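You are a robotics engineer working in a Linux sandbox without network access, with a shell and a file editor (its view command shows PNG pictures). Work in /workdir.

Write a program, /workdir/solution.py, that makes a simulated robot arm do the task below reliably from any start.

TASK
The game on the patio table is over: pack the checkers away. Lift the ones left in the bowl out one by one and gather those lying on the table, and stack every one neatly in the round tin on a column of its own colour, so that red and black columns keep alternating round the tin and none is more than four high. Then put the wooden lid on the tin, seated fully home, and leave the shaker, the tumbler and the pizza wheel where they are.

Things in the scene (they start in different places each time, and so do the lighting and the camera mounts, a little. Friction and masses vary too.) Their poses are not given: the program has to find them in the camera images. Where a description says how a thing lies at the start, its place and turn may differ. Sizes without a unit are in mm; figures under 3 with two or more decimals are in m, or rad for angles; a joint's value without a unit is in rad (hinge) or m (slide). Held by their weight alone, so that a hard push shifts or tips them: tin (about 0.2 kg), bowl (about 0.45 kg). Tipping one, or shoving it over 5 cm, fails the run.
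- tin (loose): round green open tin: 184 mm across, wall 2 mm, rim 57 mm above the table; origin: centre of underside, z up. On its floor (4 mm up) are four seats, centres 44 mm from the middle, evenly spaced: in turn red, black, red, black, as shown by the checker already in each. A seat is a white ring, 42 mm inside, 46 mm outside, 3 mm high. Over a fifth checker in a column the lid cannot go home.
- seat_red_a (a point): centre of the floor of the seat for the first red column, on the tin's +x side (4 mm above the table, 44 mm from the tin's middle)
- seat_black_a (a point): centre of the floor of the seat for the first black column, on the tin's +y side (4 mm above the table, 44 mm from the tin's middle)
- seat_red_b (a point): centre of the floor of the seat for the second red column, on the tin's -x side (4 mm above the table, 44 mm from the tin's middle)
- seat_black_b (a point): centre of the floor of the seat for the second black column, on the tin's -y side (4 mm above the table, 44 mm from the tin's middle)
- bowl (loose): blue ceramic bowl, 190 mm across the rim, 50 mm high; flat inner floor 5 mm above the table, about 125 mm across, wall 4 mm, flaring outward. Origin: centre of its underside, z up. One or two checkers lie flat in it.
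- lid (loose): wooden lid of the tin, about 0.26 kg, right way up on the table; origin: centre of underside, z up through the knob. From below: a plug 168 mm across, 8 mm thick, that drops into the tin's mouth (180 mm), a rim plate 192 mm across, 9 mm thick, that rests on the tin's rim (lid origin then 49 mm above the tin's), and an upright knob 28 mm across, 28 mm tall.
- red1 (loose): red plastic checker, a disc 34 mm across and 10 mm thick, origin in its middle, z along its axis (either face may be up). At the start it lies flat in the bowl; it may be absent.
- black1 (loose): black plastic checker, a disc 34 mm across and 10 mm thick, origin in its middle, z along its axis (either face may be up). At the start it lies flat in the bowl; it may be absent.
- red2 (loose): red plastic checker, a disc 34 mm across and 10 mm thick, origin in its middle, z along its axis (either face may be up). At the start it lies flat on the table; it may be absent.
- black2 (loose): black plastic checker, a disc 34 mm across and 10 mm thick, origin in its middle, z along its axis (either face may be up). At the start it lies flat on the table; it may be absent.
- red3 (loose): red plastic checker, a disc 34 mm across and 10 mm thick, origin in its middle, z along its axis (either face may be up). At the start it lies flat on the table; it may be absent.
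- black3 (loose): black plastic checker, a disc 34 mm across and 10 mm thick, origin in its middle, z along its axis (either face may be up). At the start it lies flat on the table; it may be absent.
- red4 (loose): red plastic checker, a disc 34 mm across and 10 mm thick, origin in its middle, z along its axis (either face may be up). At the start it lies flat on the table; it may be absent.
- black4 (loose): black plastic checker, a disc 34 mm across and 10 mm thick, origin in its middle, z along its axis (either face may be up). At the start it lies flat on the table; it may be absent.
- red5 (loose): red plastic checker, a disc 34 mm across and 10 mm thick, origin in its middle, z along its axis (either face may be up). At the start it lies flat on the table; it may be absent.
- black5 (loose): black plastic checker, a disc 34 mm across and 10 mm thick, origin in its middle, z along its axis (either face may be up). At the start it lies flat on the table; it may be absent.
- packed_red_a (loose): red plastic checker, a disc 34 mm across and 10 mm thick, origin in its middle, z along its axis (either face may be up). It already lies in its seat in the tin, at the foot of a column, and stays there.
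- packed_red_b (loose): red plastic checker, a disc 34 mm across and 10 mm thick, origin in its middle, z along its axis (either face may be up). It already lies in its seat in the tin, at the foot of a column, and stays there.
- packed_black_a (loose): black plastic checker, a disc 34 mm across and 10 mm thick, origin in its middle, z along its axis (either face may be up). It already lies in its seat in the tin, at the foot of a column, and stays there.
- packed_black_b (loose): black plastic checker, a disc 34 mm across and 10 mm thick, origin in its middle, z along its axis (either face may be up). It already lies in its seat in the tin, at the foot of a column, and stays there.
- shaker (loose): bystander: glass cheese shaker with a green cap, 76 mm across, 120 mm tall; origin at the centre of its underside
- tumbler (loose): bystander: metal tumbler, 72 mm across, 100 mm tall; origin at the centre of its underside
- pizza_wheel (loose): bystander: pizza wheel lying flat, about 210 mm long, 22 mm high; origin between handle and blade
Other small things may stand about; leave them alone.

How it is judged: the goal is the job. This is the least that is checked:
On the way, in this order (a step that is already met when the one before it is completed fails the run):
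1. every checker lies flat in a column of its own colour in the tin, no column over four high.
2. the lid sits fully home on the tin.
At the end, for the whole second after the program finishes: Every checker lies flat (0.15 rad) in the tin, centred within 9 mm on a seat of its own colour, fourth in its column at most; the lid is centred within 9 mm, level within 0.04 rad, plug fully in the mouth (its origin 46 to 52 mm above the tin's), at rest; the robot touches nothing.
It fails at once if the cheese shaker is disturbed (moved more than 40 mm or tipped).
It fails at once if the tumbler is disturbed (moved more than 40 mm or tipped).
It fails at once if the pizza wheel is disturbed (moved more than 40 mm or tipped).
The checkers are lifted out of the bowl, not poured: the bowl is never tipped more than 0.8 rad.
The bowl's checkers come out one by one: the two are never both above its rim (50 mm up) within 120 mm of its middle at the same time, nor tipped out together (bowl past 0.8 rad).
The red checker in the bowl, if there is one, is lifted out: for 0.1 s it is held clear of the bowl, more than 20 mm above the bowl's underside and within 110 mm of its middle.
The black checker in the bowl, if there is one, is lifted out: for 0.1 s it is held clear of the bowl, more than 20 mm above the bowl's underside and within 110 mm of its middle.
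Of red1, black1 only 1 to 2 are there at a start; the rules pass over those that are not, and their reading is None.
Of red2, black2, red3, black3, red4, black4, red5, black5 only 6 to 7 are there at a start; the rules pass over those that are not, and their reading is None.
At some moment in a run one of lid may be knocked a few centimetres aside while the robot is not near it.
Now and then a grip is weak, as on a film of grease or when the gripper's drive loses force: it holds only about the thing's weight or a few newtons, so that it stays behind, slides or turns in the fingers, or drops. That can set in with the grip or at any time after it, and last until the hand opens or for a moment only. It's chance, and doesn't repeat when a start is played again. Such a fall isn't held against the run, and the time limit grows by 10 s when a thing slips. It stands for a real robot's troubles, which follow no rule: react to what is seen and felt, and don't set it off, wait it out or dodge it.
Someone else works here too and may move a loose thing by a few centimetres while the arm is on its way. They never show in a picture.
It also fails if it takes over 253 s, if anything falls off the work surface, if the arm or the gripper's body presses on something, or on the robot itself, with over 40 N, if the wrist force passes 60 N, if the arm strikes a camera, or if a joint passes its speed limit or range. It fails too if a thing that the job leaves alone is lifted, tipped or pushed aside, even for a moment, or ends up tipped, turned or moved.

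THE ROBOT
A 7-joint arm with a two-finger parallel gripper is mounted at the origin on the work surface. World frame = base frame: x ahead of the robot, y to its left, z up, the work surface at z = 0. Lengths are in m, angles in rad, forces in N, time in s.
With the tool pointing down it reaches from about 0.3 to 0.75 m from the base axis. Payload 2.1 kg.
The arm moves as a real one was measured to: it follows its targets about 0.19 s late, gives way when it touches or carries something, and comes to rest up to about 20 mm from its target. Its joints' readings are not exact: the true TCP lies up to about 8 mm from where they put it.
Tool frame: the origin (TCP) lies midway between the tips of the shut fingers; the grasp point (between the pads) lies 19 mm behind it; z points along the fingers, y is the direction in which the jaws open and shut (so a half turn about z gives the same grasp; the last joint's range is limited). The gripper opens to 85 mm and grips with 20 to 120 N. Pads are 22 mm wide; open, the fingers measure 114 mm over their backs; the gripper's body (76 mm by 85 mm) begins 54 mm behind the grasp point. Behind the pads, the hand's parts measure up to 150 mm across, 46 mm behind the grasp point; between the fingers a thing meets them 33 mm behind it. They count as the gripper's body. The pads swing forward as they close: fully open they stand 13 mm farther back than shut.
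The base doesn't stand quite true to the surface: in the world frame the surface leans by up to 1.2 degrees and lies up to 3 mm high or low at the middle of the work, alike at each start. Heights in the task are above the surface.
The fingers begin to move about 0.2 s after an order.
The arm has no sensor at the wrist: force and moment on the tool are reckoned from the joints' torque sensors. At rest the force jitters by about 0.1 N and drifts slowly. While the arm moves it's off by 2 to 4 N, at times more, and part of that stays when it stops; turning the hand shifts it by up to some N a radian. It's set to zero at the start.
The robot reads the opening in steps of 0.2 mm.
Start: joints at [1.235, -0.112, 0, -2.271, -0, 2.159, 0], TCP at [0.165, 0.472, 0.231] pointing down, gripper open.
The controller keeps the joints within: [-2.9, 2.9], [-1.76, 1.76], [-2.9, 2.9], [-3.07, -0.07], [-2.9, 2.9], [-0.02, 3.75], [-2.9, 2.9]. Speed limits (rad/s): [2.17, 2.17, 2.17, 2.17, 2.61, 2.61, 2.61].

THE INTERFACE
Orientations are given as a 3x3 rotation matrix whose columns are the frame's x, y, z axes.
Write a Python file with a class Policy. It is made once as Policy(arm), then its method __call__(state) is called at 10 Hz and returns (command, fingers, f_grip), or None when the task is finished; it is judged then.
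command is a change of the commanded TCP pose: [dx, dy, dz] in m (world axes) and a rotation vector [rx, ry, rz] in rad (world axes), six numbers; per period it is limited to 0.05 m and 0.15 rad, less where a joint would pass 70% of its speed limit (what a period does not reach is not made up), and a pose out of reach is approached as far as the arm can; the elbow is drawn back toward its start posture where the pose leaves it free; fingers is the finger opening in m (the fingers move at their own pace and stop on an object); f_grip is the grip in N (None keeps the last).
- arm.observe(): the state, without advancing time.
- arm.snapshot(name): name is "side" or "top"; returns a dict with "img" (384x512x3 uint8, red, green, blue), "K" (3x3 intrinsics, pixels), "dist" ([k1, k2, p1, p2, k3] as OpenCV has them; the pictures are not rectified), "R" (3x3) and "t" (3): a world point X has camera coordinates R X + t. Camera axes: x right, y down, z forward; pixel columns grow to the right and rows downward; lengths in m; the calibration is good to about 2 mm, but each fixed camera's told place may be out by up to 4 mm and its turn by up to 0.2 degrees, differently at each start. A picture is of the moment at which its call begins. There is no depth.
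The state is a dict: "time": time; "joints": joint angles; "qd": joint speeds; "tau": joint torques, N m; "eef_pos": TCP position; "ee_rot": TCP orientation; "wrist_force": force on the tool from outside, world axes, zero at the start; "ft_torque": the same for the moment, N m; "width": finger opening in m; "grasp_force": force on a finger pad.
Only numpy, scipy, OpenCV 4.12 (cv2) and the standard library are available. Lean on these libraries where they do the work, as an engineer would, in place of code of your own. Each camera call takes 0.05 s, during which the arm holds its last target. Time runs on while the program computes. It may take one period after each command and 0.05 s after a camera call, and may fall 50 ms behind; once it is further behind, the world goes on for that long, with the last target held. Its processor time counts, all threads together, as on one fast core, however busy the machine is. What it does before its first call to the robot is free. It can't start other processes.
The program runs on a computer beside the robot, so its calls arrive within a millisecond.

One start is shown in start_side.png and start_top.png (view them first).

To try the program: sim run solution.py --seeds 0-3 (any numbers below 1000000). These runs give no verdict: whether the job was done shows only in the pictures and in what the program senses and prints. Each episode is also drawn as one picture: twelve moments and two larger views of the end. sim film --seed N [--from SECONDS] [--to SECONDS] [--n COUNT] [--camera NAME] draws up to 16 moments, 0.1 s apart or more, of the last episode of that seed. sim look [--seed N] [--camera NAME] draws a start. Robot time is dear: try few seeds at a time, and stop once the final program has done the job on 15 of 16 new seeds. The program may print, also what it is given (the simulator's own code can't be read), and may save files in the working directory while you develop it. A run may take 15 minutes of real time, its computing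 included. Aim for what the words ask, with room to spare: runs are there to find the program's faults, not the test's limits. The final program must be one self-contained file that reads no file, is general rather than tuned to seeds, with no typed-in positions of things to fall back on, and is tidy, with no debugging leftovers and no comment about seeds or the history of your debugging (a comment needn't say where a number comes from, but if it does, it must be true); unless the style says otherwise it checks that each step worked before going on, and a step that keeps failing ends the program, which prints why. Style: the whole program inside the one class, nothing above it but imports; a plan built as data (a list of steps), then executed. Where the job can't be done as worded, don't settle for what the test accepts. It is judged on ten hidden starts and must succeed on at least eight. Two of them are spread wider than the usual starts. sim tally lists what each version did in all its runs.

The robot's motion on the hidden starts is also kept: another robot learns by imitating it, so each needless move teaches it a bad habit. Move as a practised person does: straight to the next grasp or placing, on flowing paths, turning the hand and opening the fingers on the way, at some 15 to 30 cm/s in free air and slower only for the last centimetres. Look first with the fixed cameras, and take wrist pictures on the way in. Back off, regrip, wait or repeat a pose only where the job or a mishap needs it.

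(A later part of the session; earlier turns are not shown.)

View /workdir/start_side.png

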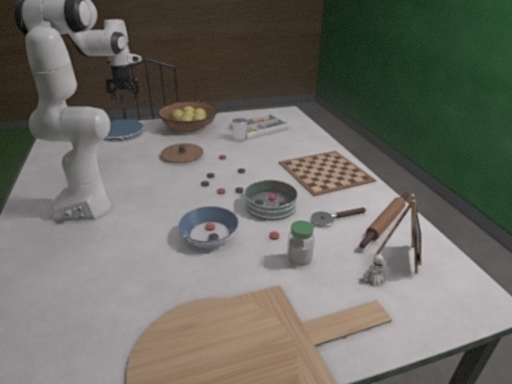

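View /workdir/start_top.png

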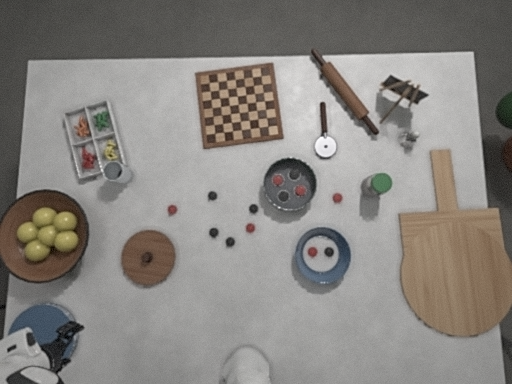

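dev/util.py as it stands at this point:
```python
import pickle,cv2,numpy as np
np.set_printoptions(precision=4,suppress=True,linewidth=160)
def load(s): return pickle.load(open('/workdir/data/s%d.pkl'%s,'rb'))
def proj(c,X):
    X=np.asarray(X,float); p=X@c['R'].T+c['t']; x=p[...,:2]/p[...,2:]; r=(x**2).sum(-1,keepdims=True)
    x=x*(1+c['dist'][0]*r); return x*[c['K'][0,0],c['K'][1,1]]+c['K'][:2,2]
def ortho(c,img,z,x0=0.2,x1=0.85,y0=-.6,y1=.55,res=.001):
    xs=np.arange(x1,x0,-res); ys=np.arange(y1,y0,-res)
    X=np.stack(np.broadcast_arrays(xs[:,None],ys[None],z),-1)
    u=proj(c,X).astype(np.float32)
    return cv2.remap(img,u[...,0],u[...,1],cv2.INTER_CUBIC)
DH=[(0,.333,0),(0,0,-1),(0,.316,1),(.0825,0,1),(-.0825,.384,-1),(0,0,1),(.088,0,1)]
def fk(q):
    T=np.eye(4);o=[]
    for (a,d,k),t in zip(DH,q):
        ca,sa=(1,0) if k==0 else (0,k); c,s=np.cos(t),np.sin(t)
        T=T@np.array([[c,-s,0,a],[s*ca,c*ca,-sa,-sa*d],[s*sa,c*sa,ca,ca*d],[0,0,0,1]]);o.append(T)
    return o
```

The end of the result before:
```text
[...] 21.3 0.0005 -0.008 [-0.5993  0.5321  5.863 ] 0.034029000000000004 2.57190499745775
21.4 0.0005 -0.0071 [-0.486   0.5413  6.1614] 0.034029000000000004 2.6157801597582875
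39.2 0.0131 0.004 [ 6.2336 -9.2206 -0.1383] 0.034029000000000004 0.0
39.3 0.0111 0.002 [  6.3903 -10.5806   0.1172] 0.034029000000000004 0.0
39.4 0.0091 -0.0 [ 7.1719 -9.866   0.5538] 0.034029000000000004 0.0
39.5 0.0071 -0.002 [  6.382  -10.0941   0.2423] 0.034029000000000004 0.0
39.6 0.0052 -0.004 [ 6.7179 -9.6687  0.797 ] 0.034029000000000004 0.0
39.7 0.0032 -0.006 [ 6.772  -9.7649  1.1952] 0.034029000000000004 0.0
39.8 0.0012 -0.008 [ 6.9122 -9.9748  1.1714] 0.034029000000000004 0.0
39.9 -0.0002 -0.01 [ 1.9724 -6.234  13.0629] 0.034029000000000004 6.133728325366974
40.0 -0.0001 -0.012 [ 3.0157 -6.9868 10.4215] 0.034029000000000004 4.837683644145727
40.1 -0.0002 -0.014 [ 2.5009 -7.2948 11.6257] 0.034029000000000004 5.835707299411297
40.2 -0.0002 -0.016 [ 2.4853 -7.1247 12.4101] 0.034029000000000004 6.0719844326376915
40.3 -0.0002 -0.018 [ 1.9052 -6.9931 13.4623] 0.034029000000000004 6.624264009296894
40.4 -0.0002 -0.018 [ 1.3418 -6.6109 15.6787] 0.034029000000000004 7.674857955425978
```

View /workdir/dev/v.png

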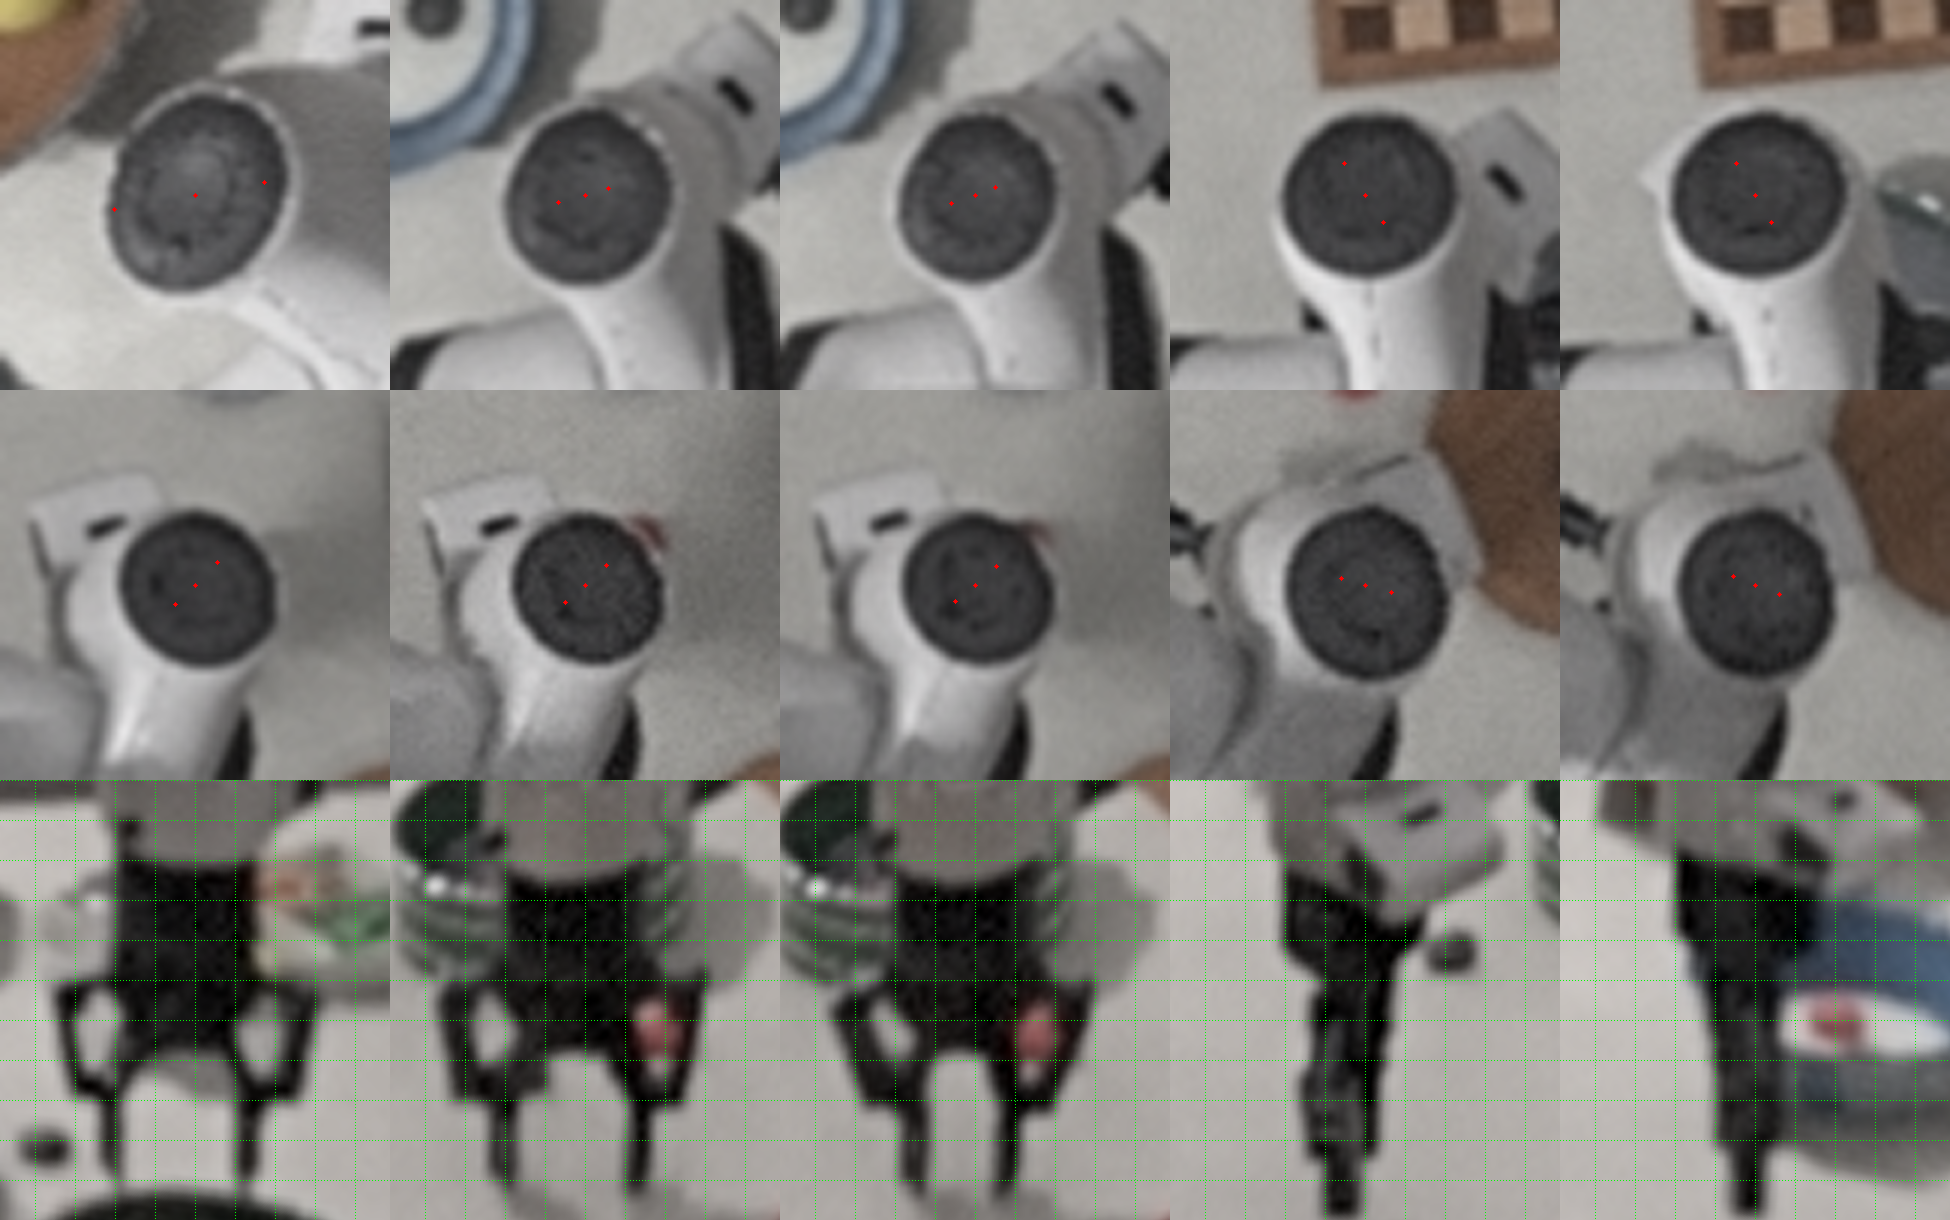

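```bash
cd /workdir/dev; cat > per.py <<'E'
import cv2, numpy as np
from scipy import ndimage
from scipy.optimize import least_squares
class P:
    PLANE=np.array([0.,-.008,0.0])
    def table(self,xy): return self.PLANE[2]+self.PLANE[0]*(xy[0]-.5)+self.PLANE[1]*xy[1]
    def above(self,xy,h): return np.array([xy[0],xy[1],self.table(xy)+h])
    def rectify(self,pic,centre,half,res,axes=None):
        if axes is None: axes=np.array([[1,0],[0,1],self.PLANE[:2]])
        n=np.round(np.broadcast_to(half,2)/res).astype(int)
        corner=centre-axes@n*res
        H=np.c_[pic['R']@axes[:,::-1]*res,pic['R']@corner+pic['t']]
        m=cv2.initUndistortRectifyMap(pic['K'],np.array(pic['dist']),np.linalg.inv(H),np.eye(3),(2*n[1]+1,2*n[0]+1),cv2.CV_32FC1)
        return cv2.remap(pic['img'],*m,cv2.INTER_CUBIC).astype(np.float32)
    def eye(self,pic): return -pic['R'].T@pic['t']
    def slide(self,pic,p,h):
        e=self.eye(pic); a=e[2]-self.table(e); b=p[2]-self.table(p)
        return e+(p-e)*(a-h)/(a-b)
    @staticmethod
    def ring(a,b,res):
        n=int(b/res)+1; r=np.hypot(*np.mgrid[-n:n+1,-n:n+1])*res
        k=((r>=a)&(r<=b)).astype(np.float32); return k/k.sum()
    @staticmethod
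    def shade(rgb,kind):
        L=np.log(rgb+10)
        return L@np.float32({'dark':[-.3,-.5,-.2],'red':[1,-.7,-.3],'brown':[1,0,-1],'blue':[-1,0,1]}[kind])
    def circle(self,pic,c,R,kind,span,wall=0,axes=None,slack=.002):
        res=.001; n=int((R+span)/res)+4
        f=cv2.GaussianBlur(self.shade(self.rectify(pic,c,n*res,res,axes),kind),(0,0),1.5)
        pol=cv2.warpPolar(f,(n,72),(n,n),n,cv2.INTER_LINEAR)
        lo=int((R-span)/res); g=-np.gradient(pol,axis=1)[:,lo-1:-2]
        i=g[:,1:-1].argmax(1)+1; k=np.arange(72); a,b,d=g[k,i-1],g[k,i],g[k,i+1]
        r=(lo-1+i+np.clip(.5*(a-d)/(a-2*b+d-1e-9),-.5,.5))*res
        u=np.c_[np.cos(k*np.pi/36),np.sin(k*np.pi/36)][:,::-1]
        e=self.eye(pic)-c; s=wall/(e[2]+wall)
        r=r-np.maximum(0,s*(u@e[:2]-R))
        pts=u*r[:,None]
        fit=least_squares(lambda x:np.r_[np.linalg.norm(pts-x[:2],axis=1)-R-x[2],x[2]*.001/slack],np.zeros(3),loss='cauchy',f_scale=.001,x_scale=.001)
        return c+np.r_[fit.x[:2],0],fit.x[2],np.mean(abs(fit.fun[:-1])<.002),np.median(b)
    def peaks(self,s,thr,size):
        ij=np.argwhere((s==ndimage.maximum_filter(s,size))&(s>thr)); return ij[np.argsort(-s[tuple(ij.T)])]
    def big(self,pic):
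        res=.004; c=self.above([.52,-.02],.01); im=self.rectify(pic,c,np.array([.36,.64]),res)
        f=cv2.GaussianBlur(self.shade(im,'dark'),(0,0),.8)
        gx,gy=np.gradient(-f); m=np.hypot(gx,gy)+.02
        k=self.ring(.093,.101,res); n=len(k)//2; X,Y=np.mgrid[-n:n+1,-n:n+1]; r=np.hypot(X,Y)+1e-9
        s=cv2.filter2D(gx/m,-1,k*X/r)+cv2.filter2D(gy/m,-1,k*Y/r)
        br=cv2.filter2D(self.shade(im,'brown'),-1,self.ring(.07,.088,res)); br-=np.median(self.shade(im,'brown'))
        return [(c[:2]+(p-np.array(s.shape)//2)*res,s[tuple(p)],br[tuple(p)]) for p in self.peaks(s,.15,21)[:4]]
    def small(self,pic):
        res=.002; c=self.above([.52,-.02],.008); im=self.rectify(pic,c,np.array([.3,.58]),res); out=[]
        inner=self.ring(0,.013,res)
        F={k:self.shade(im,k) for k in('red','dark')}
        F={k:v-np.median(v[::4,::4]) for k,v in F.items()}
        I={k:cv2.filter2D(v,-1,inner) for k,v in F.items()}
        a=np.arange(24)*np.pi/12; u=np.c_[np.cos(a),np.sin(a)]
        for k,f in F.items():
            s=I[k]-cv2.filter2D(f,-1,self.ring(.021,.026,res))
            for p in self.peaks(s,.15,11):
                o=ndimage.map_coordinates(f,(p+u*.023/res).T,order=1); i=ndimage.map_coordinates(f,(p+u*.011/res).T,order=1)
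                sur=np.median(ndimage.map_coordinates(F['red'],(p+u*.03/res).T,order=1))
                out.append((k,c[:2]+(p-np.array(s.shape)//2)*res,s[tuple(p)],np.percentile(i-o,15)/s[tuple(p)],I['red'][tuple(p)],sur))
        return out
E
python3 - <<'E'
from util import *
from per import *
import time
np.set_printoptions(precision=3)
p=P()
for s in range(24):
    pic=load(s)['top'][0]; t=time.time(); B=p.big(pic); S=p.small(pic)
    print(s,' '.join('%.2f/%.2f'%b[1:] for b in B),round(time.time()-t,3))
    S=[x for x in S if x[3]>.2 and not(x[0]=='dark' and x[4]>.2)]
    tin=min(B[:3],key=lambda b:abs(b[2]+.05))[0]; lid=max(B[:3],key=lambda b:b[2])[0]
    good=[]
    for k,xy,sc,rd,red,sur in S:
        tag='tin' if np.linalg.norm(xy-tin)<.09 else 'lid' if np.linalg.norm(xy-lid)<.09 else ''
        c,dr,inl,g=p.circle(pic,p.above(xy,.008),.017,k,.007)
        if rd>.6 and not tag and inl>.7: good.append([sc,rd,dr*1e3,inl,*xy,sur])
        elif s<4 or not tag: print('    ',tag,k,xy,np.array([sc,rd,red,sur,dr*1e3,inl]))
    print('   n',len(good),np.min(good,0),np.max(good,0))
E
```

```text
0 0.79/0.37 0.70/-0.07 0.51/-0.24 0.47/0.20 0.082
     tin red [0.646 0.064] [ 0.469  0.876  0.535 -0.013  0.1    0.958]
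     tin red [0.558 0.054] [ 0.441  0.695  0.527 -0.011  0.858  0.847]
     tin dark [0.606 0.014] [ 0.678  0.867 -0.026 -0.035  0.071  1.   ]
      dark [0.758 0.45 ] [ 0.388  0.253  0.004 -0.    -1.904  0.528]
      dark [0.778 0.456] [ 0.363  0.318  0.004  0.    -3.521  0.514]
      dark [0.718 0.526] [ 0.321  0.393  0.021  0.02  -1.97   0.472]
      dark [0.792 0.548] [ 0.32   0.548 -0.     0.    -1.522  0.528]
      dark [0.762 0.54 ] [ 0.303  0.28   0.031  0.017 -5.147  0.708]
      dark [ 0.756 -0.578] [ 0.24   0.31   0.005  0.    -5.536  0.792]
      dark [0.38  0.214] [ 0.237  0.289 -0.028 -0.009 -4.204  0.625]
      dark [ 0.55  -0.018] [ 0.215  0.398 -0.017 -0.01  -1.796  0.528]
   n 9 [ 0.412  0.835 -2.522  0.958  0.434 -0.276 -0.014] [ 1.049  0.929 -1.282  1.     0.622  0.318  0.013]
1 0.86/0.38 0.75/-0.05 0.73/-0.26 0.34/-0.02 0.073
     tin red [0.688 0.106] [ 0.486  0.873  0.567 -0.008 -0.181  0.972]
     tin red [0.602 0.132] [ 0.45   0.74   0.566 -0.004  1.629  0.847]
      dark [0.668 0.426] [ 0.594  0.243 -0.054 -0.021 -6.012  0.75 ]
      dark [ 0.784 -0.222] [ 0.581  0.426  0.117  0.001 -5.794  0.486]
     tin dark [0.658 0.16 ] [ 0.569  0.749 -0.007 -0.021  0.121  1.   ]
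     tin dark [0.632 0.076] [ 0.561  0.804 -0.011 -0.025  0.123  0.986]
     tin dark [0.582 0.08 ] [ 0.524  0.314 -0.04  -0.012 -2.358  0.333]
      dark [0.51 0.31] [ 0.303  0.558 -0.081 -0.009 -5.177  0.667]
      dark [0.78 0.46] [ 0.282  0.276  0.002  0.    -4.153  0.75 ]
      dark [0.744 0.5  ] [0.206 0.299 0.146 0.042 0.245 0.639]
      dark [0.798 0.504] [ 0.187  0.276  0.047  0.01  -0.807  0.472]
      dark [ 0.788 -0.548] [ 0.168  0.31   0.004  0.003 -3.475  0.667]
   n 8 [ 0.426  0.719 -2.677  0.917  0.35  -0.282 -0.003] [ 1.039  0.952 -1.293  1.     0.646  0.396  0.01 ]
2 0.82/0.40 0.73/-0.03 0.56/-0.25 0.40/0.21 0.068
     tin red [0.592 0.07 ] [ 0.403  0.828  0.466 -0.006  0.191  1.   ]
     tin red [0.666 0.12 ] [0.344 0.538 0.459 0.004 3.687 0.708]
     tin dark [0.72  0.092] [ 0.751  0.249 -0.058 -0.017 -3.316  0.611]
     tin dark [0.654 0.058] [ 0.655  0.935 -0.011 -0.018  0.041  0.986]
      dark [ 0.796 -0.228] [ 0.581  0.651  0.126  0.    -1.867  0.5  ]
      dark [0.726 0.442] [ 0.566  0.402  0.004 -0.002 -4.479  0.597]
      dark [0.686 0.486] [ 0.552  0.327 -0.    -0.004 -2.153  0.389]
      dark [0.708 0.528] [ 0.52   0.501  0.008  0.006 -3.497  0.597]
      dark [0.75 0.45] [ 0.486  0.365  0.007 -0.    -2.189  0.458]
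      dark [0.8   0.464] [ 0.372  0.501  0.003  0.    -3.676  0.583]
      dark [0.658 0.358] [ 0.347  0.244 -0.005 -0.003 -0.255  0.5  ]
      dark [0.77  0.494] [ 0.345  0.322  0.125  0.06  -1.6    0.819]
      dark [0.63  0.362] [ 0.227  0.243 -0.005 -0.005 -2.324  0.611]
      dark [ 0.594 -0.46 ] [ 0.225  0.359  0.002 -0.002 -6.444  0.764]
      dark [0.38  0.278] [ 0.17   0.374 -0.03  -0.009 -1.382  0.528]
   n 9 [ 0.369  0.832 -2.882  0.889  0.358 -0.302 -0.007] [ 1.145  0.924 -0.931  1.     0.648  0.392  0.008]
3 0.77/0.33 0.69/-0.07 0.58/-0.22 0.33/0.20 0.07
     tin red [ 0.514 -0.12 ] [ 0.449  0.869  0.499 -0.03  -0.627  0.931]
     tin red [ 0.592 -0.078] [ 0.399  0.78   0.483 -0.019  1.717  0.875]
      red [0.75  0.504] [ 0.16   0.391  0.24   0.033 -3.586  0.542]
     tin dark [ 0.574 -0.138] [ 0.704  0.906 -0.019 -0.041  0.014  0.958]
     tin dark [ 0.63 -0.14] [ 0.526  0.242 -0.078 -0.039 -1.065  0.556]
     tin dark [ 0.532 -0.062] [ 0.483  0.34  -0.022 -0.04   0.453  0.944]
      dark [ 0.76  -0.278] [ 0.479  0.515  0.115  0.004 -5.032  0.681]
      dark [0.662 0.532] [ 0.465  0.257  0.006  0.    -3.036  0.667]
      dark [0.796 0.544] [ 0.447  0.299  0.033  0.003 -3.013  0.681]
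      dark [0.798 0.126] [0.379 0.493 0.194 0.165 0.549 0.722]
      dark [ 0.804 -0.126] [ 0.358  0.781  0.175  0.    -2.771  0.542]
      dark [0.73  0.442] [ 0.357  0.355  0.008 -0.001 -4.077  0.597]
      dark [0.794 0.462] [ 0.314  0.321  0.008  0.002 -6.987  0.958]
      dark [ 0.606 -0.42 ] [ 0.244  0.321 -0.012 -0.005 -6.512  0.861]
   n 8 [ 0.411  0.836 -2.565  0.917  0.414 -0.312 -0.001] [ 1.043  0.963 -1.496  1.     0.614  0.334  0.014]
4 0.85/-0.24 0.81/0.35 0.77/-0.07 0.37/-0.00 0.069
      dark [ 0.768 -0.308] [ 0.548  0.285  0.128  0.001 -6.015  0.542]
      dark [ 0.794 -0.312] [ 0.542  0.216  0.137  0.003 -5.958  0.639]
      dark [ 0.652 -0.446] [ 0.297  0.496 -0.002 -0.002 -3.923  0.528]
      dark [0.528 0.27 ] [ 0.294  0.417 -0.104 -0.024 -4.221  0.431]
      dark [0.564 0.256] [ 0.213  0.261 -0.093 -0.026 -1.507  0.556]
      dark [ 0.802 -0.122] [ 0.208  0.359  0.185  0.    -3.458  0.653]
      dark [ 0.748 -0.124] [ 0.188  0.49  -0.096 -0.045 -1.49   0.347]
      dark [0.802 0.5  ] [0.17  0.278 0.016 0.    0.309 0.583]
      dark [0.748 0.498] [ 0.163  0.202  0.185  0.045 -4.745  0.833]
      dark [ 0.754 -0.578] [ 0.161  0.334 -0.002  0.    -4.031  0.75 ]
   n 8 [ 0.449  0.839 -3.061  0.972  0.422 -0.282 -0.026] [ 1.097  0.986 -2.161  1.     0.63   0.318  0.008]
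5 0.77/-0.28 0.75/-0.07 0.45/0.15 0.40/0.22 0.068
      dark [ 0.802 -0.292] [ 0.617  0.505  0.14   0.    -4.753  0.514]
      dark [0.708 0.522] [ 0.435  0.424  0.013  0.006 -2.626  0.472]
      dark [0.724 0.438] [ 0.416  0.407  0.004 -0.    -4.636  0.722]
      dark [ 0.478 -0.194] [ 0.408  0.208 -0.123 -0.021 -3.381  0.569]
      dark [0.76  0.448] [ 0.401  0.324  0.003  0.003 -5.083  0.611]
      dark [ 0.806 -0.124] [0.343 0.716 0.185 0.    0.284 0.681]
      dark [0.794 0.456] [ 0.314  0.255  0.004  0.001 -0.885  0.597]
      dark [ 0.754 -0.578] [ 0.194  0.338  0.003  0.002 -4.202  0.625]
      dark [ 0.798 -0.556] [ 0.15   0.543  0.005  0.001 -4.175  0.722]
   n 7 [ 0.477  0.825 -2.914  0.944  0.394 -0.276 -0.004] [ 1.177  0.952 -2.021  1.     0.674  0.178  0.01 ]
6 0.87/-0.03 0.82/0.35 0.69/-0.17 0.35/0.08 0.07
      dark [ 0.79  -0.226] [ 0.451  0.533  0.086  0.002 -5.15   0.444]
      dark [ 0.534 -0.288] [ 0.316  0.355 -0.041 -0.006 -4.564  0.569]
      dark [ 0.806 -0.122] [ 0.273  0.883  0.184  0.003 -4.161  0.653]
      dark [ 0.8   -0.102] [ 0.237  0.202  0.184  0.007 -5.235  0.806]
      dark [0.8   0.502] [ 0.215  0.437  0.06   0.018 -1.861  0.625]
      dark [ 0.79 -0.04] [ 0.183  0.354  0.166  0.137 -5.812  0.75 ]
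      dark [ 0.702 -0.454] [ 0.168  0.246 -0.012 -0.007 -5.151  0.611]
   n 11 [ 0.318  0.638 -2.783  0.806  0.432 -0.38  -0.003] [ 0.869  0.986 -0.244  1.     0.808  0.28   0.178]
7 0.84/0.33 0.67/-0.08 0.58/-0.22 0.33/0.05 0.074
      dark [ 0.81  -0.232] [ 0.634  0.524  0.13   0.    -5.869  0.694]
      dark [0.662 0.528] [ 0.485  0.309 -0.004 -0.004 -0.296  0.639]
      dark [0.49  0.364] [ 0.46   0.203 -0.134 -0.03  -1.873  0.681]
      dark [0.806 0.5  ] [ 0.428  0.33   0.028  0.    -4.829  0.819]
      dark [ 0.802 -0.122] [ 0.403  0.38   0.18   0.    -1.53   0.625]
      dark [0.464 0.324] [ 0.371  0.322 -0.094 -0.014 -4.083  0.444]
      dark [0.794 0.544] [ 0.36   0.26   0.005  0.    -2.267  0.569]
      dark [ 0.662 -0.394] [ 0.262  0.41   0.004 -0.006 -1.597  0.542]
      dark [0.64  0.424] [ 0.239  0.457 -0.    -0.004 -3.146  0.514]
      dark [0.766 0.49 ] [ 0.202  0.259  0.095  0.042 -0.959  0.472]
      dark [ 0.78  -0.558] [ 0.151  0.345  0.001  0.    -1.803  0.625]
   n 9 [ 0.486  0.858 -3.043  0.931  0.372 -0.316 -0.011] [ 1.026  0.989 -1.653  1.     0.638  0.41   0.012]
8 0.80/0.33 0.73/-0.09 0.57/-0.25 0.32/0.03 0.082
      dark [ 0.744 -0.232] [ 0.659  0.67   0.156 -0.002 -3.701  0.569]
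      dark [ 0.78  -0.244] [ 0.593  0.216  0.18   0.003 -2.744  0.556]
      dark [0.694 0.46 ] [ 0.539  0.338 -0.062 -0.038 -4.297  0.694]
      dark [ 0.804 -0.124] [0.336 0.696 0.192 0.002 0.783 0.556]
      dark [ 0.674 -0.408] [ 0.269  0.213 -0.004 -0.006 -1.356  0.389]
      dark [0.782 0.026] [ 0.262  0.239  0.193  0.163 -5.308  0.667]
      dark [ 0.706 -0.43 ] [ 0.179  0.383 -0.091 -0.013  0.138  0.486]
      dark [0.754 0.534] [ 0.169  0.323  0.029  0.014 -2.033  0.542]
      dark [0.686 0.174] [ 0.163  0.272 -0.093 -0.051 -2.831  0.569]
   n 9 [ 0.46   0.833 -3.098  0.972  0.424 -0.258 -0.014] [ 1.146  0.988 -2.099  1.     0.612  0.304  0.01 ]
9 0.67/-0.24 0.66/-0.08 0.58/0.19 0.40/0.16 0.082
      dark [ 0.786 -0.204] [ 0.582  0.412  0.147  0.    -4.176  0.694]
      dark [0.708 0.526] [ 0.5    0.372 -0.001 -0.    -0.669  0.389]
      dark [0.724 0.442] [ 0.423  0.761  0.004 -0.002 -3.305  0.528]
      dark [ 0.488 -0.364] [ 0.396  0.552 -0.1   -0.017 -4.117  0.639]
      dark [ 0.412 -0.368] [ 0.385  0.358 -0.11  -0.017 -3.274  0.472]
      dark [ 0.808 -0.12 ] [ 0.289  0.8    0.195  0.    -1.156  0.5  ]
      dark [ 0.796 -0.586] [ 0.183  0.314  0.004  0.    -5.285  0.667]
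      dark [ 0.792 -0.552] [ 0.182  0.204 -0.001  0.    -3.965  0.708]
   n 9 [ 0.35   0.848 -2.87   0.944  0.406 -0.446 -0.018] [ 1.087  0.995 -1.545  1.     0.632  0.24   0.01 ]
10 0.82/-0.07 0.81/0.32 0.75/-0.18 0.32/0.27 0.07
      dark [ 0.778 -0.274] [ 0.592  0.716  0.13  -0.    -5.292  0.569]
      dark [0.774 0.458] [ 0.307  0.305  0.004 -0.001 -3.242  0.458]
      dark [ 0.754 -0.564] [ 0.227  0.428  0.005  0.001 -1.645  0.764]
      dark [0.748 0.498] [ 0.206  0.393  0.095  0.039 -1.074  0.514]
   n 8 [ 0.288  0.857 -2.252  1.     0.398 -0.21  -0.018] [ 0.849  0.995 -1.04   1.     0.578  0.312  0.01 ]
11 0.84/0.39 0.76/-0.07 0.58/-0.29 0.37/0.00 0.086
      dark [ 0.776 -0.26 ] [ 0.593  0.582  0.121 -0.002 -5.255  0.597]
      dark [0.766 0.49 ] [ 0.264  0.249  0.071  0.026 -3.005  0.569]
      dark [0.742 0.494] [ 0.207  0.215  0.113  0.023 -2.784  0.625]
      dark [ 0.75  -0.576] [ 0.152  0.222  0.001  0.    -2.918  0.653]
   n 8 [ 0.444  0.788 -3.366  1.     0.38  -0.4   -0.012] [ 1.23   0.973 -1.968  1.     0.602  0.252  0.007]
12 0.68/-0.24 0.66/0.33 0.65/-0.04 0.32/0.25 0.084
      dark [ 0.808 -0.24 ] [ 0.611  0.782  0.107  0.    -0.596  0.444]
      dark [ 0.782 -0.54 ] [ 0.416  0.276  0.004  0.003 -5.353  0.889]
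      dark [0.498 0.258] [ 0.373  0.251 -0.09  -0.009 -3.199  0.569]
      dark [0.438 0.232] [ 0.318  0.313 -0.091 -0.005 -1.665  0.458]
      dark [0.808 0.502] [ 0.29   0.608  0.041  0.009 -0.568  0.472]
   n 10 [ 0.414  0.834 -2.854  0.875  0.41  -0.584 -0.   ] [1.045 1.005 0.878 1.    0.794 0.326 0.015]
13 0.83/0.31 0.72/-0.05 0.65/-0.11 0.33/0.09 0.079
      dark [ 0.802 -0.2  ] [ 0.373  0.673  0.113  0.001 -4.198  0.444]
      dark [0.796 0.466] [ 0.344  0.355  0.003  0.    -3.797  0.528]
      dark [0.758 0.454] [ 0.293  0.396 -0.001 -0.001 -6.647  0.847]
      dark [0.748 0.502] [ 0.264  0.379  0.148  0.017 -0.995  0.514]
      dark [ 0.796 -0.032] [ 0.251  0.307  0.186  0.008 -5.635  0.694]
      dark [0.66  0.408] [ 0.194  0.313 -0.006 -0.004 -0.53   0.444]
      dark [ 0.654 -0.412] [ 0.153  0.402  0.001  0.    -5.315  0.611]
   n 10 [ 0.272  0.709 -4.259  0.736  0.378 -0.198 -0.001] [0.87  0.983 0.805 1.    0.806 0.438 0.165]
14 0.85/0.37 0.77/-0.04 0.72/-0.25 0.35/0.07 0.072
      dark [ 0.8   -0.226] [ 0.672  0.473  0.1   -0.001 -3.498  0.583]
      dark [0.686 0.478] [ 0.376  0.441  0.003 -0.001 -5.637  0.764]
      dark [ 0.806 -0.118] [ 0.322  0.286  0.16   0.    -0.789  0.611]
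      dark [ 0.796 -0.588] [0.257 0.681 0.005 0.    1.145 0.528]
      dark [ 0.334 -0.228] [ 0.241  0.304 -0.028 -0.01  -3.953  0.611]
   n 9 [ 0.485  0.857 -3.28   1.     0.344 -0.35  -0.006] [ 1.144  0.979 -1.817  1.     0.574  0.286  0.011]
15 0.82/0.32 0.67/-0.02 0.57/-0.10 0.33/0.27 0.068
      dark [ 0.764 -0.564] [ 0.285  0.216 -0.002 -0.004 -3.75   0.708]
      dark [ 0.806 -0.122] [ 0.274  0.583  0.159  0.    -2.541  0.556]
      dark [ 0.792 -0.034] [ 0.179  0.244  0.161  0.036 -3.462  0.569]
   n 8 [ 0.298  0.804 -2.748  0.722  0.432 -0.404 -0.002] [0.821 0.981 0.235 1.    0.798 0.33  0.167]
16 0.74/-0.06 0.70/0.33 0.68/-0.24 0.38/0.14 0.078
      dark [ 0.792 -0.268] [ 0.535  0.661  0.145 -0.    -4.776  0.625]
      dark [0.552 0.284] [ 0.41   0.592 -0.092 -0.01  -4.532  0.694]
      dark [0.492 0.288] [ 0.378  0.369 -0.088 -0.007 -6.048  0.625]
      dark [ 0.798 -0.556] [0.318 0.26  0.001 0.    0.323 0.694]
      dark [0.712 0.472] [0.2   0.295 0.033 0.01  1.92  0.667]
      dark [0.754 0.53 ] [ 0.154  0.287  0.06   0.062 -3.397  0.625]
   n 7 [ 0.456  0.843 -2.811  0.958  0.426 -0.214 -0.002] [ 1.126  0.981 -1.678  1.     0.638  0.326  0.008]
17 0.79/-0.03 0.73/0.23 0.70/-0.22 0.38/0.16 0.08
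      dark [ 0.764 -0.252] [ 0.385  0.396  0.101  0.001 -3.854  0.542]
      dark [ 0.456 -0.376] [ 0.372  0.367 -0.059 -0.007 -5.22   0.583]
      dark [0.796 0.132] [ 0.366  0.519  0.197  0.172 -0.573  0.75 ]
      dark [ 0.802 -0.12 ] [ 0.346  0.432  0.164  0.004 -1.143  0.569]
      dark [0.712 0.442] [ 0.344  0.402  0.007  0.002 -4.946  0.583]
      dark [0.7   0.526] [ 0.334  0.22   0.019  0.012 -1.24   0.444]
      dark [ 0.514 -0.348] [ 0.307  0.499 -0.061 -0.007 -5.017  0.528]
      dark [0.772 0.458] [ 0.294  0.334  0.006  0.005 -4.649  0.708]
      dark [0.8   0.466] [ 0.279  0.472  0.007  0.    -1.581  0.375]
      dark [0.72  0.532] [ 0.278  0.343  0.034  0.023 -5.281  0.667]
      dark [ 0.788 -0.586] [0.213 0.629 0.01  0.001 1.556 0.667]
      dark [ 0.606 -0.462] [ 0.205  0.365 -0.114 -0.052 -2.643  0.722]
      dark [ 0.788 -0.036] [ 0.193  0.221  0.166  0.161 -5.453  0.5  ]
      dark [ 0.75  -0.572] [ 0.16   0.397  0.003  0.001 -5.212  0.639]
   n 8 [ 0.38   0.846 -2.553  0.958  0.376 -0.444 -0.007] [ 0.896  0.983 -0.838  1.     0.67   0.236  0.011]
18 0.84/-0.10 0.82/0.33 0.67/-0.28 0.35/-0.00 0.079
      dark [ 0.806 -0.294] [ 0.609  0.642  0.13  -0.001 -6.183  0.556]
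      dark [0.62  0.448] [ 0.463  0.317 -0.063 -0.023 -6.869  0.736]
      dark [0.692 0.46 ] [ 0.228  0.368  0.001 -0.004 -0.542  0.542]
      dark [ 0.688 -0.396] [ 0.211  0.272 -0.016 -0.009 -6.56   0.639]
      dark [ 0.756 -0.576] [ 0.161  0.409 -0.008 -0.    -4.337  0.778]
   n 9 [ 0.411  0.638 -2.969  0.736  0.396 -0.31  -0.039] [ 1.149  0.941 -0.506  1.     0.8    0.182  0.169]
19 0.74/0.33 0.68/-0.07 0.62/-0.15 0.46/0.05 0.07
      dark [ 0.8   -0.546] [ 0.398  0.316  0.007  0.    -4.184  0.653]
      dark [ 0.376 -0.2  ] [ 0.242  0.365 -0.035 -0.01  -3.037  0.556]
      dark [ 0.808 -0.118] [ 0.238  0.75   0.192  0.    -4.577  0.625]
      dark [0.668 0.538] [ 0.205  0.243 -0.    -0.002 -2.666  0.5  ]
   n 10 [ 0.335  0.727 -2.582  0.722  0.42  -0.284 -0.032] [0.901 1.021 0.053 1.    0.8   0.238 0.162]
20 0.83/0.32 0.80/-0.09 0.51/-0.18 0.36/0.28 0.077
      dark [ 0.808 -0.124] [ 0.333  0.498  0.195  0.001 -4.581  0.597]
      dark [0.786 0.028] [ 0.203  0.468  0.192  0.148 -2.384  0.625]
      dark [ 0.794 -0.04 ] [ 0.202  0.269  0.189  0.052 -4.167  0.514]
      dark [ 0.45  -0.334] [ 0.167  0.302 -0.115 -0.065 -1.946  0.625]
   n 8 [ 0.419  0.821 -3.496  0.986  0.366 -0.352 -0.015] [ 1.215  0.993 -0.595  1.     0.542  0.238  0.006]
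21 0.75/0.30 0.61/-0.24 0.59/-0.03 0.38/0.05 0.077
      dark [0.696 0.458] [ 0.347  0.429  0.011  0.004 -4.8    0.722]
      dark [ 0.642 -0.432] [ 0.258  0.23  -0.003 -0.007 -4.112  0.597]
      dark [0.756 0.508] [ 0.218  0.351  0.184  0.06  -3.925  0.639]
      dark [ 0.482 -0.166] [ 0.207  0.276 -0.038 -0.016  0.416  0.639]
      dark [ 0.796 -0.552] [ 0.173  0.287  0.002  0.    -5.189  0.764]
   n 10 [ 0.314  0.783 -2.845  0.847  0.428 -0.238 -0.005] [0.888 1.265 0.669 1.    0.806 0.306 0.137]
22 0.82/0.34 0.71/-0.29 0.71/-0.07 0.34/0.02 0.078
      dark [0.656 0.542] [ 0.554  0.857  0.005 -0.002 -0.568  0.403]
      dark [ 0.742 -0.246] [ 0.538  0.448  0.086  0.    -0.997  0.611]
      dark [0.8   0.528] [ 0.448  0.358  0.042  0.007 -3.83   0.778]
      dark [ 0.804 -0.278] [0.409 0.637 0.097 0.    1.353 0.458]
      dark [0.806 0.502] [ 0.406  0.367  0.055  0.007 -4.049  0.722]
      dark [0.798 0.128] [0.371 0.504 0.133 0.146 1.341 0.736]
      dark [0.766 0.49 ] [ 0.318  0.45   0.113  0.066 -2.497  0.653]
      dark [ 0.638 -0.462] [ 0.294  0.466 -0.003 -0.006 -5.555  0.583]
      dark [0.644 0.418] [ 0.273  0.203 -0.012 -0.002 -3.535  0.694]
      dark [0.772 0.092] [ 0.237  0.214  0.16   0.118 -3.251  0.694]
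   n 9 [ 0.378  0.841 -3.19   0.736  0.39  -0.278 -0.01 ] [ 1.183  0.964 -0.039  1.     0.806  0.242  0.127]
23 0.80/0.31 0.71/-0.06 0.60/-0.27 0.33/-0.01 0.083
      dark [ 0.742 -0.218] [ 0.613  0.48   0.112 -0.004 -4.613  0.583]
      dark [0.414 0.374] [ 0.419  0.444 -0.09  -0.022 -4.596  0.542]
      dark [0.374 0.352] [ 0.383  0.342 -0.084 -0.021 -6.833  0.708]
      dark [0.434 0.41 ] [ 0.367  0.261 -0.099 -0.024 -1.621  0.514]
      dark [0.672 0.522] [ 0.317  0.235  0.001 -0.005 -6.425  0.764]
      dark [0.686 0.486] [ 0.296  0.28  -0.004 -0.011 -4.424  0.556]
      dark [ 0.754 -0.578] [ 0.295  0.446  0.002 -0.001  2.06   0.458]
      dark [0.272 0.382] [ 0.282  0.346 -0.05  -0.009 -5.562  0.722]
      dark [ 0.804 -0.126] [ 0.277  0.547  0.139  0.    -0.884  0.653]
   n 8 [ 0.375  0.64  -2.771  0.806  0.372 -0.162 -0.021] [1.054 0.992 0.309 1.    0.81  0.41  0.143]
```

```bash
cd /workdir/dev; python3 - <<'E'
from util import *
from per import *
np.set_printoptions(precision=2)
p=P();PT=[]
def ray(c,X):
    e=p.eye(c);d=X-e;return e,d/np.linalg.norm(d)
for s in range(24):
    D=load(s);pic=D['top'][0];side=D['side'][0]; B=p.big(pic); S=p.small(pic)
    bowl,tin,lid=[b[0] for b in sorted(B[:3],key=lambda b:b[2])]
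    c=p.slide(pic,p.above(tin,.01),.057)
    for _ in range(2): c,dr,inl,g=p.circle(pic,c,.092,'dark',.007,wall=.057)
    R=[p.circle(pic,p.above(x[1],.012),.017,'red',.007)[0] for x in S if x[0]=='red' and np.linalg.norm(x[1]-tin)<.07][:2]
    m=(R[0]+R[1])/2; d=(R[0]-R[1])/2; n=np.array([-d[1],d[0],0])
    K=[p.circle(pic,m+k*n,.017,'dark',.006)[0] for k in(1,-1)]
    l=p.slide(pic,p.above(lid,.01),.017); l1=p.circle(pic,l,.096,'brown',.008,wall=.009); l2=p.circle(pic,l,.096,'dark',.008,wall=.009)
    kn=p.circle(pic,l1[0]+[0,0,.028],.014,'dark',.006,wall=0)
    b=p.circle(pic,p.slide(pic,p.above(bowl,.01),.05),.095,'blue',.008)
    print(s,'tin',np.r_[dr*1e3,inl],(m-c)[:2]*1e3,((K[0]+K[1])/2-c)[:2]*1e3,np.r_[np.linalg.norm(d),np.linalg.norm(K[0]-K[1])/2]*1e3,'lid',np.r_[l1[1]*1e3,l1[2],l2[2]],(l2[0]-l1[0])[:2]*1e3,'bowl',np.r_[b[1]*1e3,b[2]])
    for k,xy,sc,rd,red,sur in S:
        if k=='red' and rd>.7 and min(np.linalg.norm(xy-q) for q in(tin,bowl))>.1:
            a=p.circle(pic,p.above(xy,.005),.017,'red',.007)[0]
            u=proj(side,a); pa=cv2.getRectSubPix(side['img'],(17,15),tuple(u)).astype(float); w=pa[...,0]-pa[...,1]; w=np.clip(w-np.median(w)-8,0,None)
            if w.sum()<700: continue
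            uv=u+np.array(ndimage.center_of_mass(w))[::-1]-[8,7]
            d2=side['R'].T@np.r_[cv2.undistortPoints(uv[None],side['K'],np.array(side['dist'])).ravel(),1]
            e1,d1=ray(pic,a);e2=p.eye(side)
            t=np.linalg.lstsq(np.c_[d1,-d2],e2-e1)[0]; X=e1+d1*t[0]; PT.append([s,*X,(e2+d2*t[1]-X)[0]])
PT=np.array(PT);A=np.c_[PT[:,1]-.5,PT[:,2],np.ones(len(PT))]
f=least_squares(lambda x:A@x-(PT[:,3]-.005),np.zeros(3),loss='soft_l1',f_scale=.003);print(f.x*1e3)
for s in range(24): print(s,f.fun[PT[:,0]==s]*1e3,PT[PT[:,0]==s,4]*1e3)
E
```

```text
0 tin [-4.39  0.82] [-3.28 -1.89] [-2.09 -1.03] [44.87 44.26] lid [-1.68  0.88  0.61] [ 1.3  -1.83] bowl [-1.19  0.88]
1 tin [-6.25  0.75] [-4.29 -4.21] [-2.62 -4.26] [44.65 43.81] lid [-3.    0.99  0.94] [0.03 0.22] bowl [-2.77  0.9 ]
2 tin [-4.71  0.69] [-1.98  0.63] [-2.4  -1.61] [46.25 44.07] lid [-1.62  0.92  0.71] [-0.   -0.62] bowl [-1.49  0.81]
3 tin [-1.81  0.72] [0.55 0.52] [0.53 1.58] [45.03 44.44] lid [-2.02  0.9   0.81] [-0.39 -0.49] bowl [-1.49  0.79]
4 tin [-4.17  0.51] [-4.73  1.74] [-4.72  1.65] [43.41 44.  ] lid [-0.89  0.81  0.71] [0.54 0.23] bowl [-3.89  0.96]
5 tin [-2.71  0.67] [-3.76  2.74] [-3.34  1.65] [44.45 43.63] lid [-0.28  0.76  0.57] [ 0.21 -1.7 ] bowl [-3.81  0.88]
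6 tin [-3.48  0.72] [-4.57 -2.45] [-4.13 -2.86] [43.93 43.77] lid [-1.84  0.83  0.81] [ 0.32 -0.56] bowl [-2.69  0.86]
7 tin [-2.59  0.69] [ 0.37 -0.97] [ 1.4  -0.76] [43.93 44.31] lid [-2.23  0.93  0.69] [-0.71 -0.15] bowl [-3.66  0.58]
8 tin [-5.47  0.58] [-4.03 -1.11] [-3.88 -0.48] [44.78 43.8 ] lid [-1.83  0.89  0.74] [ 0.03 -0.18] bowl [-2.16  0.75]
9 tin [-4.35  0.78] [-2.04 -1.43] [-1.22 -1.26] [44.95 43.84] lid [0.   0.93 0.71] [ 0.57 -0.91] bowl [-1.95  0.57]
10 tin [-1.32  0.62] [-3.29  0.27] [-3.5   0.79] [44.01 43.84] lid [-2.05  0.93  0.82] [-0.04  0.24] bowl [-3.25  0.85]
11 tin [-4.13  0.85] [-1.38 -0.27] [ 0.3  -0.24] [44.54 43.66] lid [-2.64  0.97  0.85] [ 0.61 -0.09] bowl [-2.33  0.85]
12 tin [-4.5   0.92] [-1.14 -0.51] [-1.05  0.06] [44.4  44.27] lid [-0.83  0.86  0.62] [-0.06  1.3 ] bowl [-2.39  0.78]
13 tin [-2.99  0.78] [-2.54  0.97] [-1.63 -0.52] [44.94 43.7 ] lid [-2.07  0.88  0.88] [-0.04 -0.45] bowl [-6.19  0.44]
14 tin [-3.5   0.86] [ 0.33 -0.59] [-0.6  -0.16] [44.23 43.92] lid [-2.42  0.86  0.75] [ 0.11 -0.12] bowl [-2.87  0.85]
15 tin [-5.    0.76] [-2.99 -2.6 ] [-3.42 -2.71] [44.42 44.23] lid [-2.18  0.93  0.78] [-0.23 -0.17] bowl [-4.39  0.39]
16 tin [-6.42  0.57] [-4.92 -3.31] [-5.6  -2.04] [45.17 44.51] lid [-0.55  0.9   0.83] [-0.13  1.11] bowl [-2.5   0.81]
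17 tin [-2.23  0.74] [-2.57  0.48] [-2.53 -0.21] [44.48 43.67] lid [-1.34  0.85  0.67] [ 0.18 -0.85] bowl [-3.4   0.89]
18 tin [-2.26  0.69] [-2.02 -0.82] [-1.46 -0.75] [43.91 43.07] lid [-1.93  0.89  0.85] [0.2  0.04] bowl [-2.97  0.9 ]
19 tin [-3.63  0.69] [-2.58 -0.35] [-1.87 -1.05] [43.63 44.22] lid [-1.51  0.83  0.64] [-0.72 -0.59] bowl [-6.39  0.46]
20 tin [-4.35  0.83] [-2.43 -0.09] [-1.72  0.64] [44.82 44.49] lid [-1.8   0.81  0.76] [ 0.03 -0.04] bowl [-1.72  0.86]
21 tin [-0.62  0.69] [3.35 1.23] [1.46 0.52] [46.05 44.07] lid [-1.07  0.92  0.68] [-0.61 -0.08] bowl [-2.86  0.88]
22 tin [-3.36  0.74] [0.64 1.35] [0.23 0.09] [45.01 43.65] lid [-1.67  0.93  0.62] [-1.02  0.39] bowl [-3.26  0.86]
23 tin [-2.78  0.68] [ 0.96 -1.25] [ 1.28 -1.67] [44.27 43.93] lid [-1.39  0.94  0.64] [-1.56  0.34] bowl [-2.82  0.67]
[  5.2  -11.38  -3.02]
0 [2.6  2.98 1.91] [-1.51 -1.32 -0.89]
1 [5.07 2.   5.51] [2.5  1.77 2.52]
2 [-1.28] [3.37]
3 [-0.84] [0.45]
4 [1.9  3.12] [0.08 0.33]
5 [-7.88 -2.96  3.65] [-4.12  0.16  5.17]
6 [-5.93 -5.46 -5.49] [-1.3  -0.85 -0.03]
7 [-2.33 -5.32 -4.42 -0.43] [-2.06 -1.89 -2.83 -5.24]
8 [ 2.25  2.75 -1.24] [-0.05  0.12  6.73]
9 [-0.71  0.33] [-7.52 -6.71]
10 [] []
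11 [-3.55 -4.7 ] [3.75 2.49]
12 [ 2.09 -0.52] [-0.85 -2.53]
13 [ 1.89 -5.02  6.67] [-3.32 -8.53 -6.26]
14 [2.57 0.92 3.77] [-1.21 -0.65 -1.19]
15 [ 0.65 -0.47  1.54] [1.3  1.78 0.49]
16 [-2.32  0.47] [3.63 4.62]
17 [ 0.58 -2.66] [6.04 5.89]
18 [-1.3] [-0.33]
19 [-26.06] [0.1]
20 [0.99 0.61 0.89] [-1.62 -1.52 -1.72]
21 [2.   2.83] [-8.85 -4.65]
22 [-3.96] [2.54]
23 [-0.67  0.28] [-4.76 -3.88]
```

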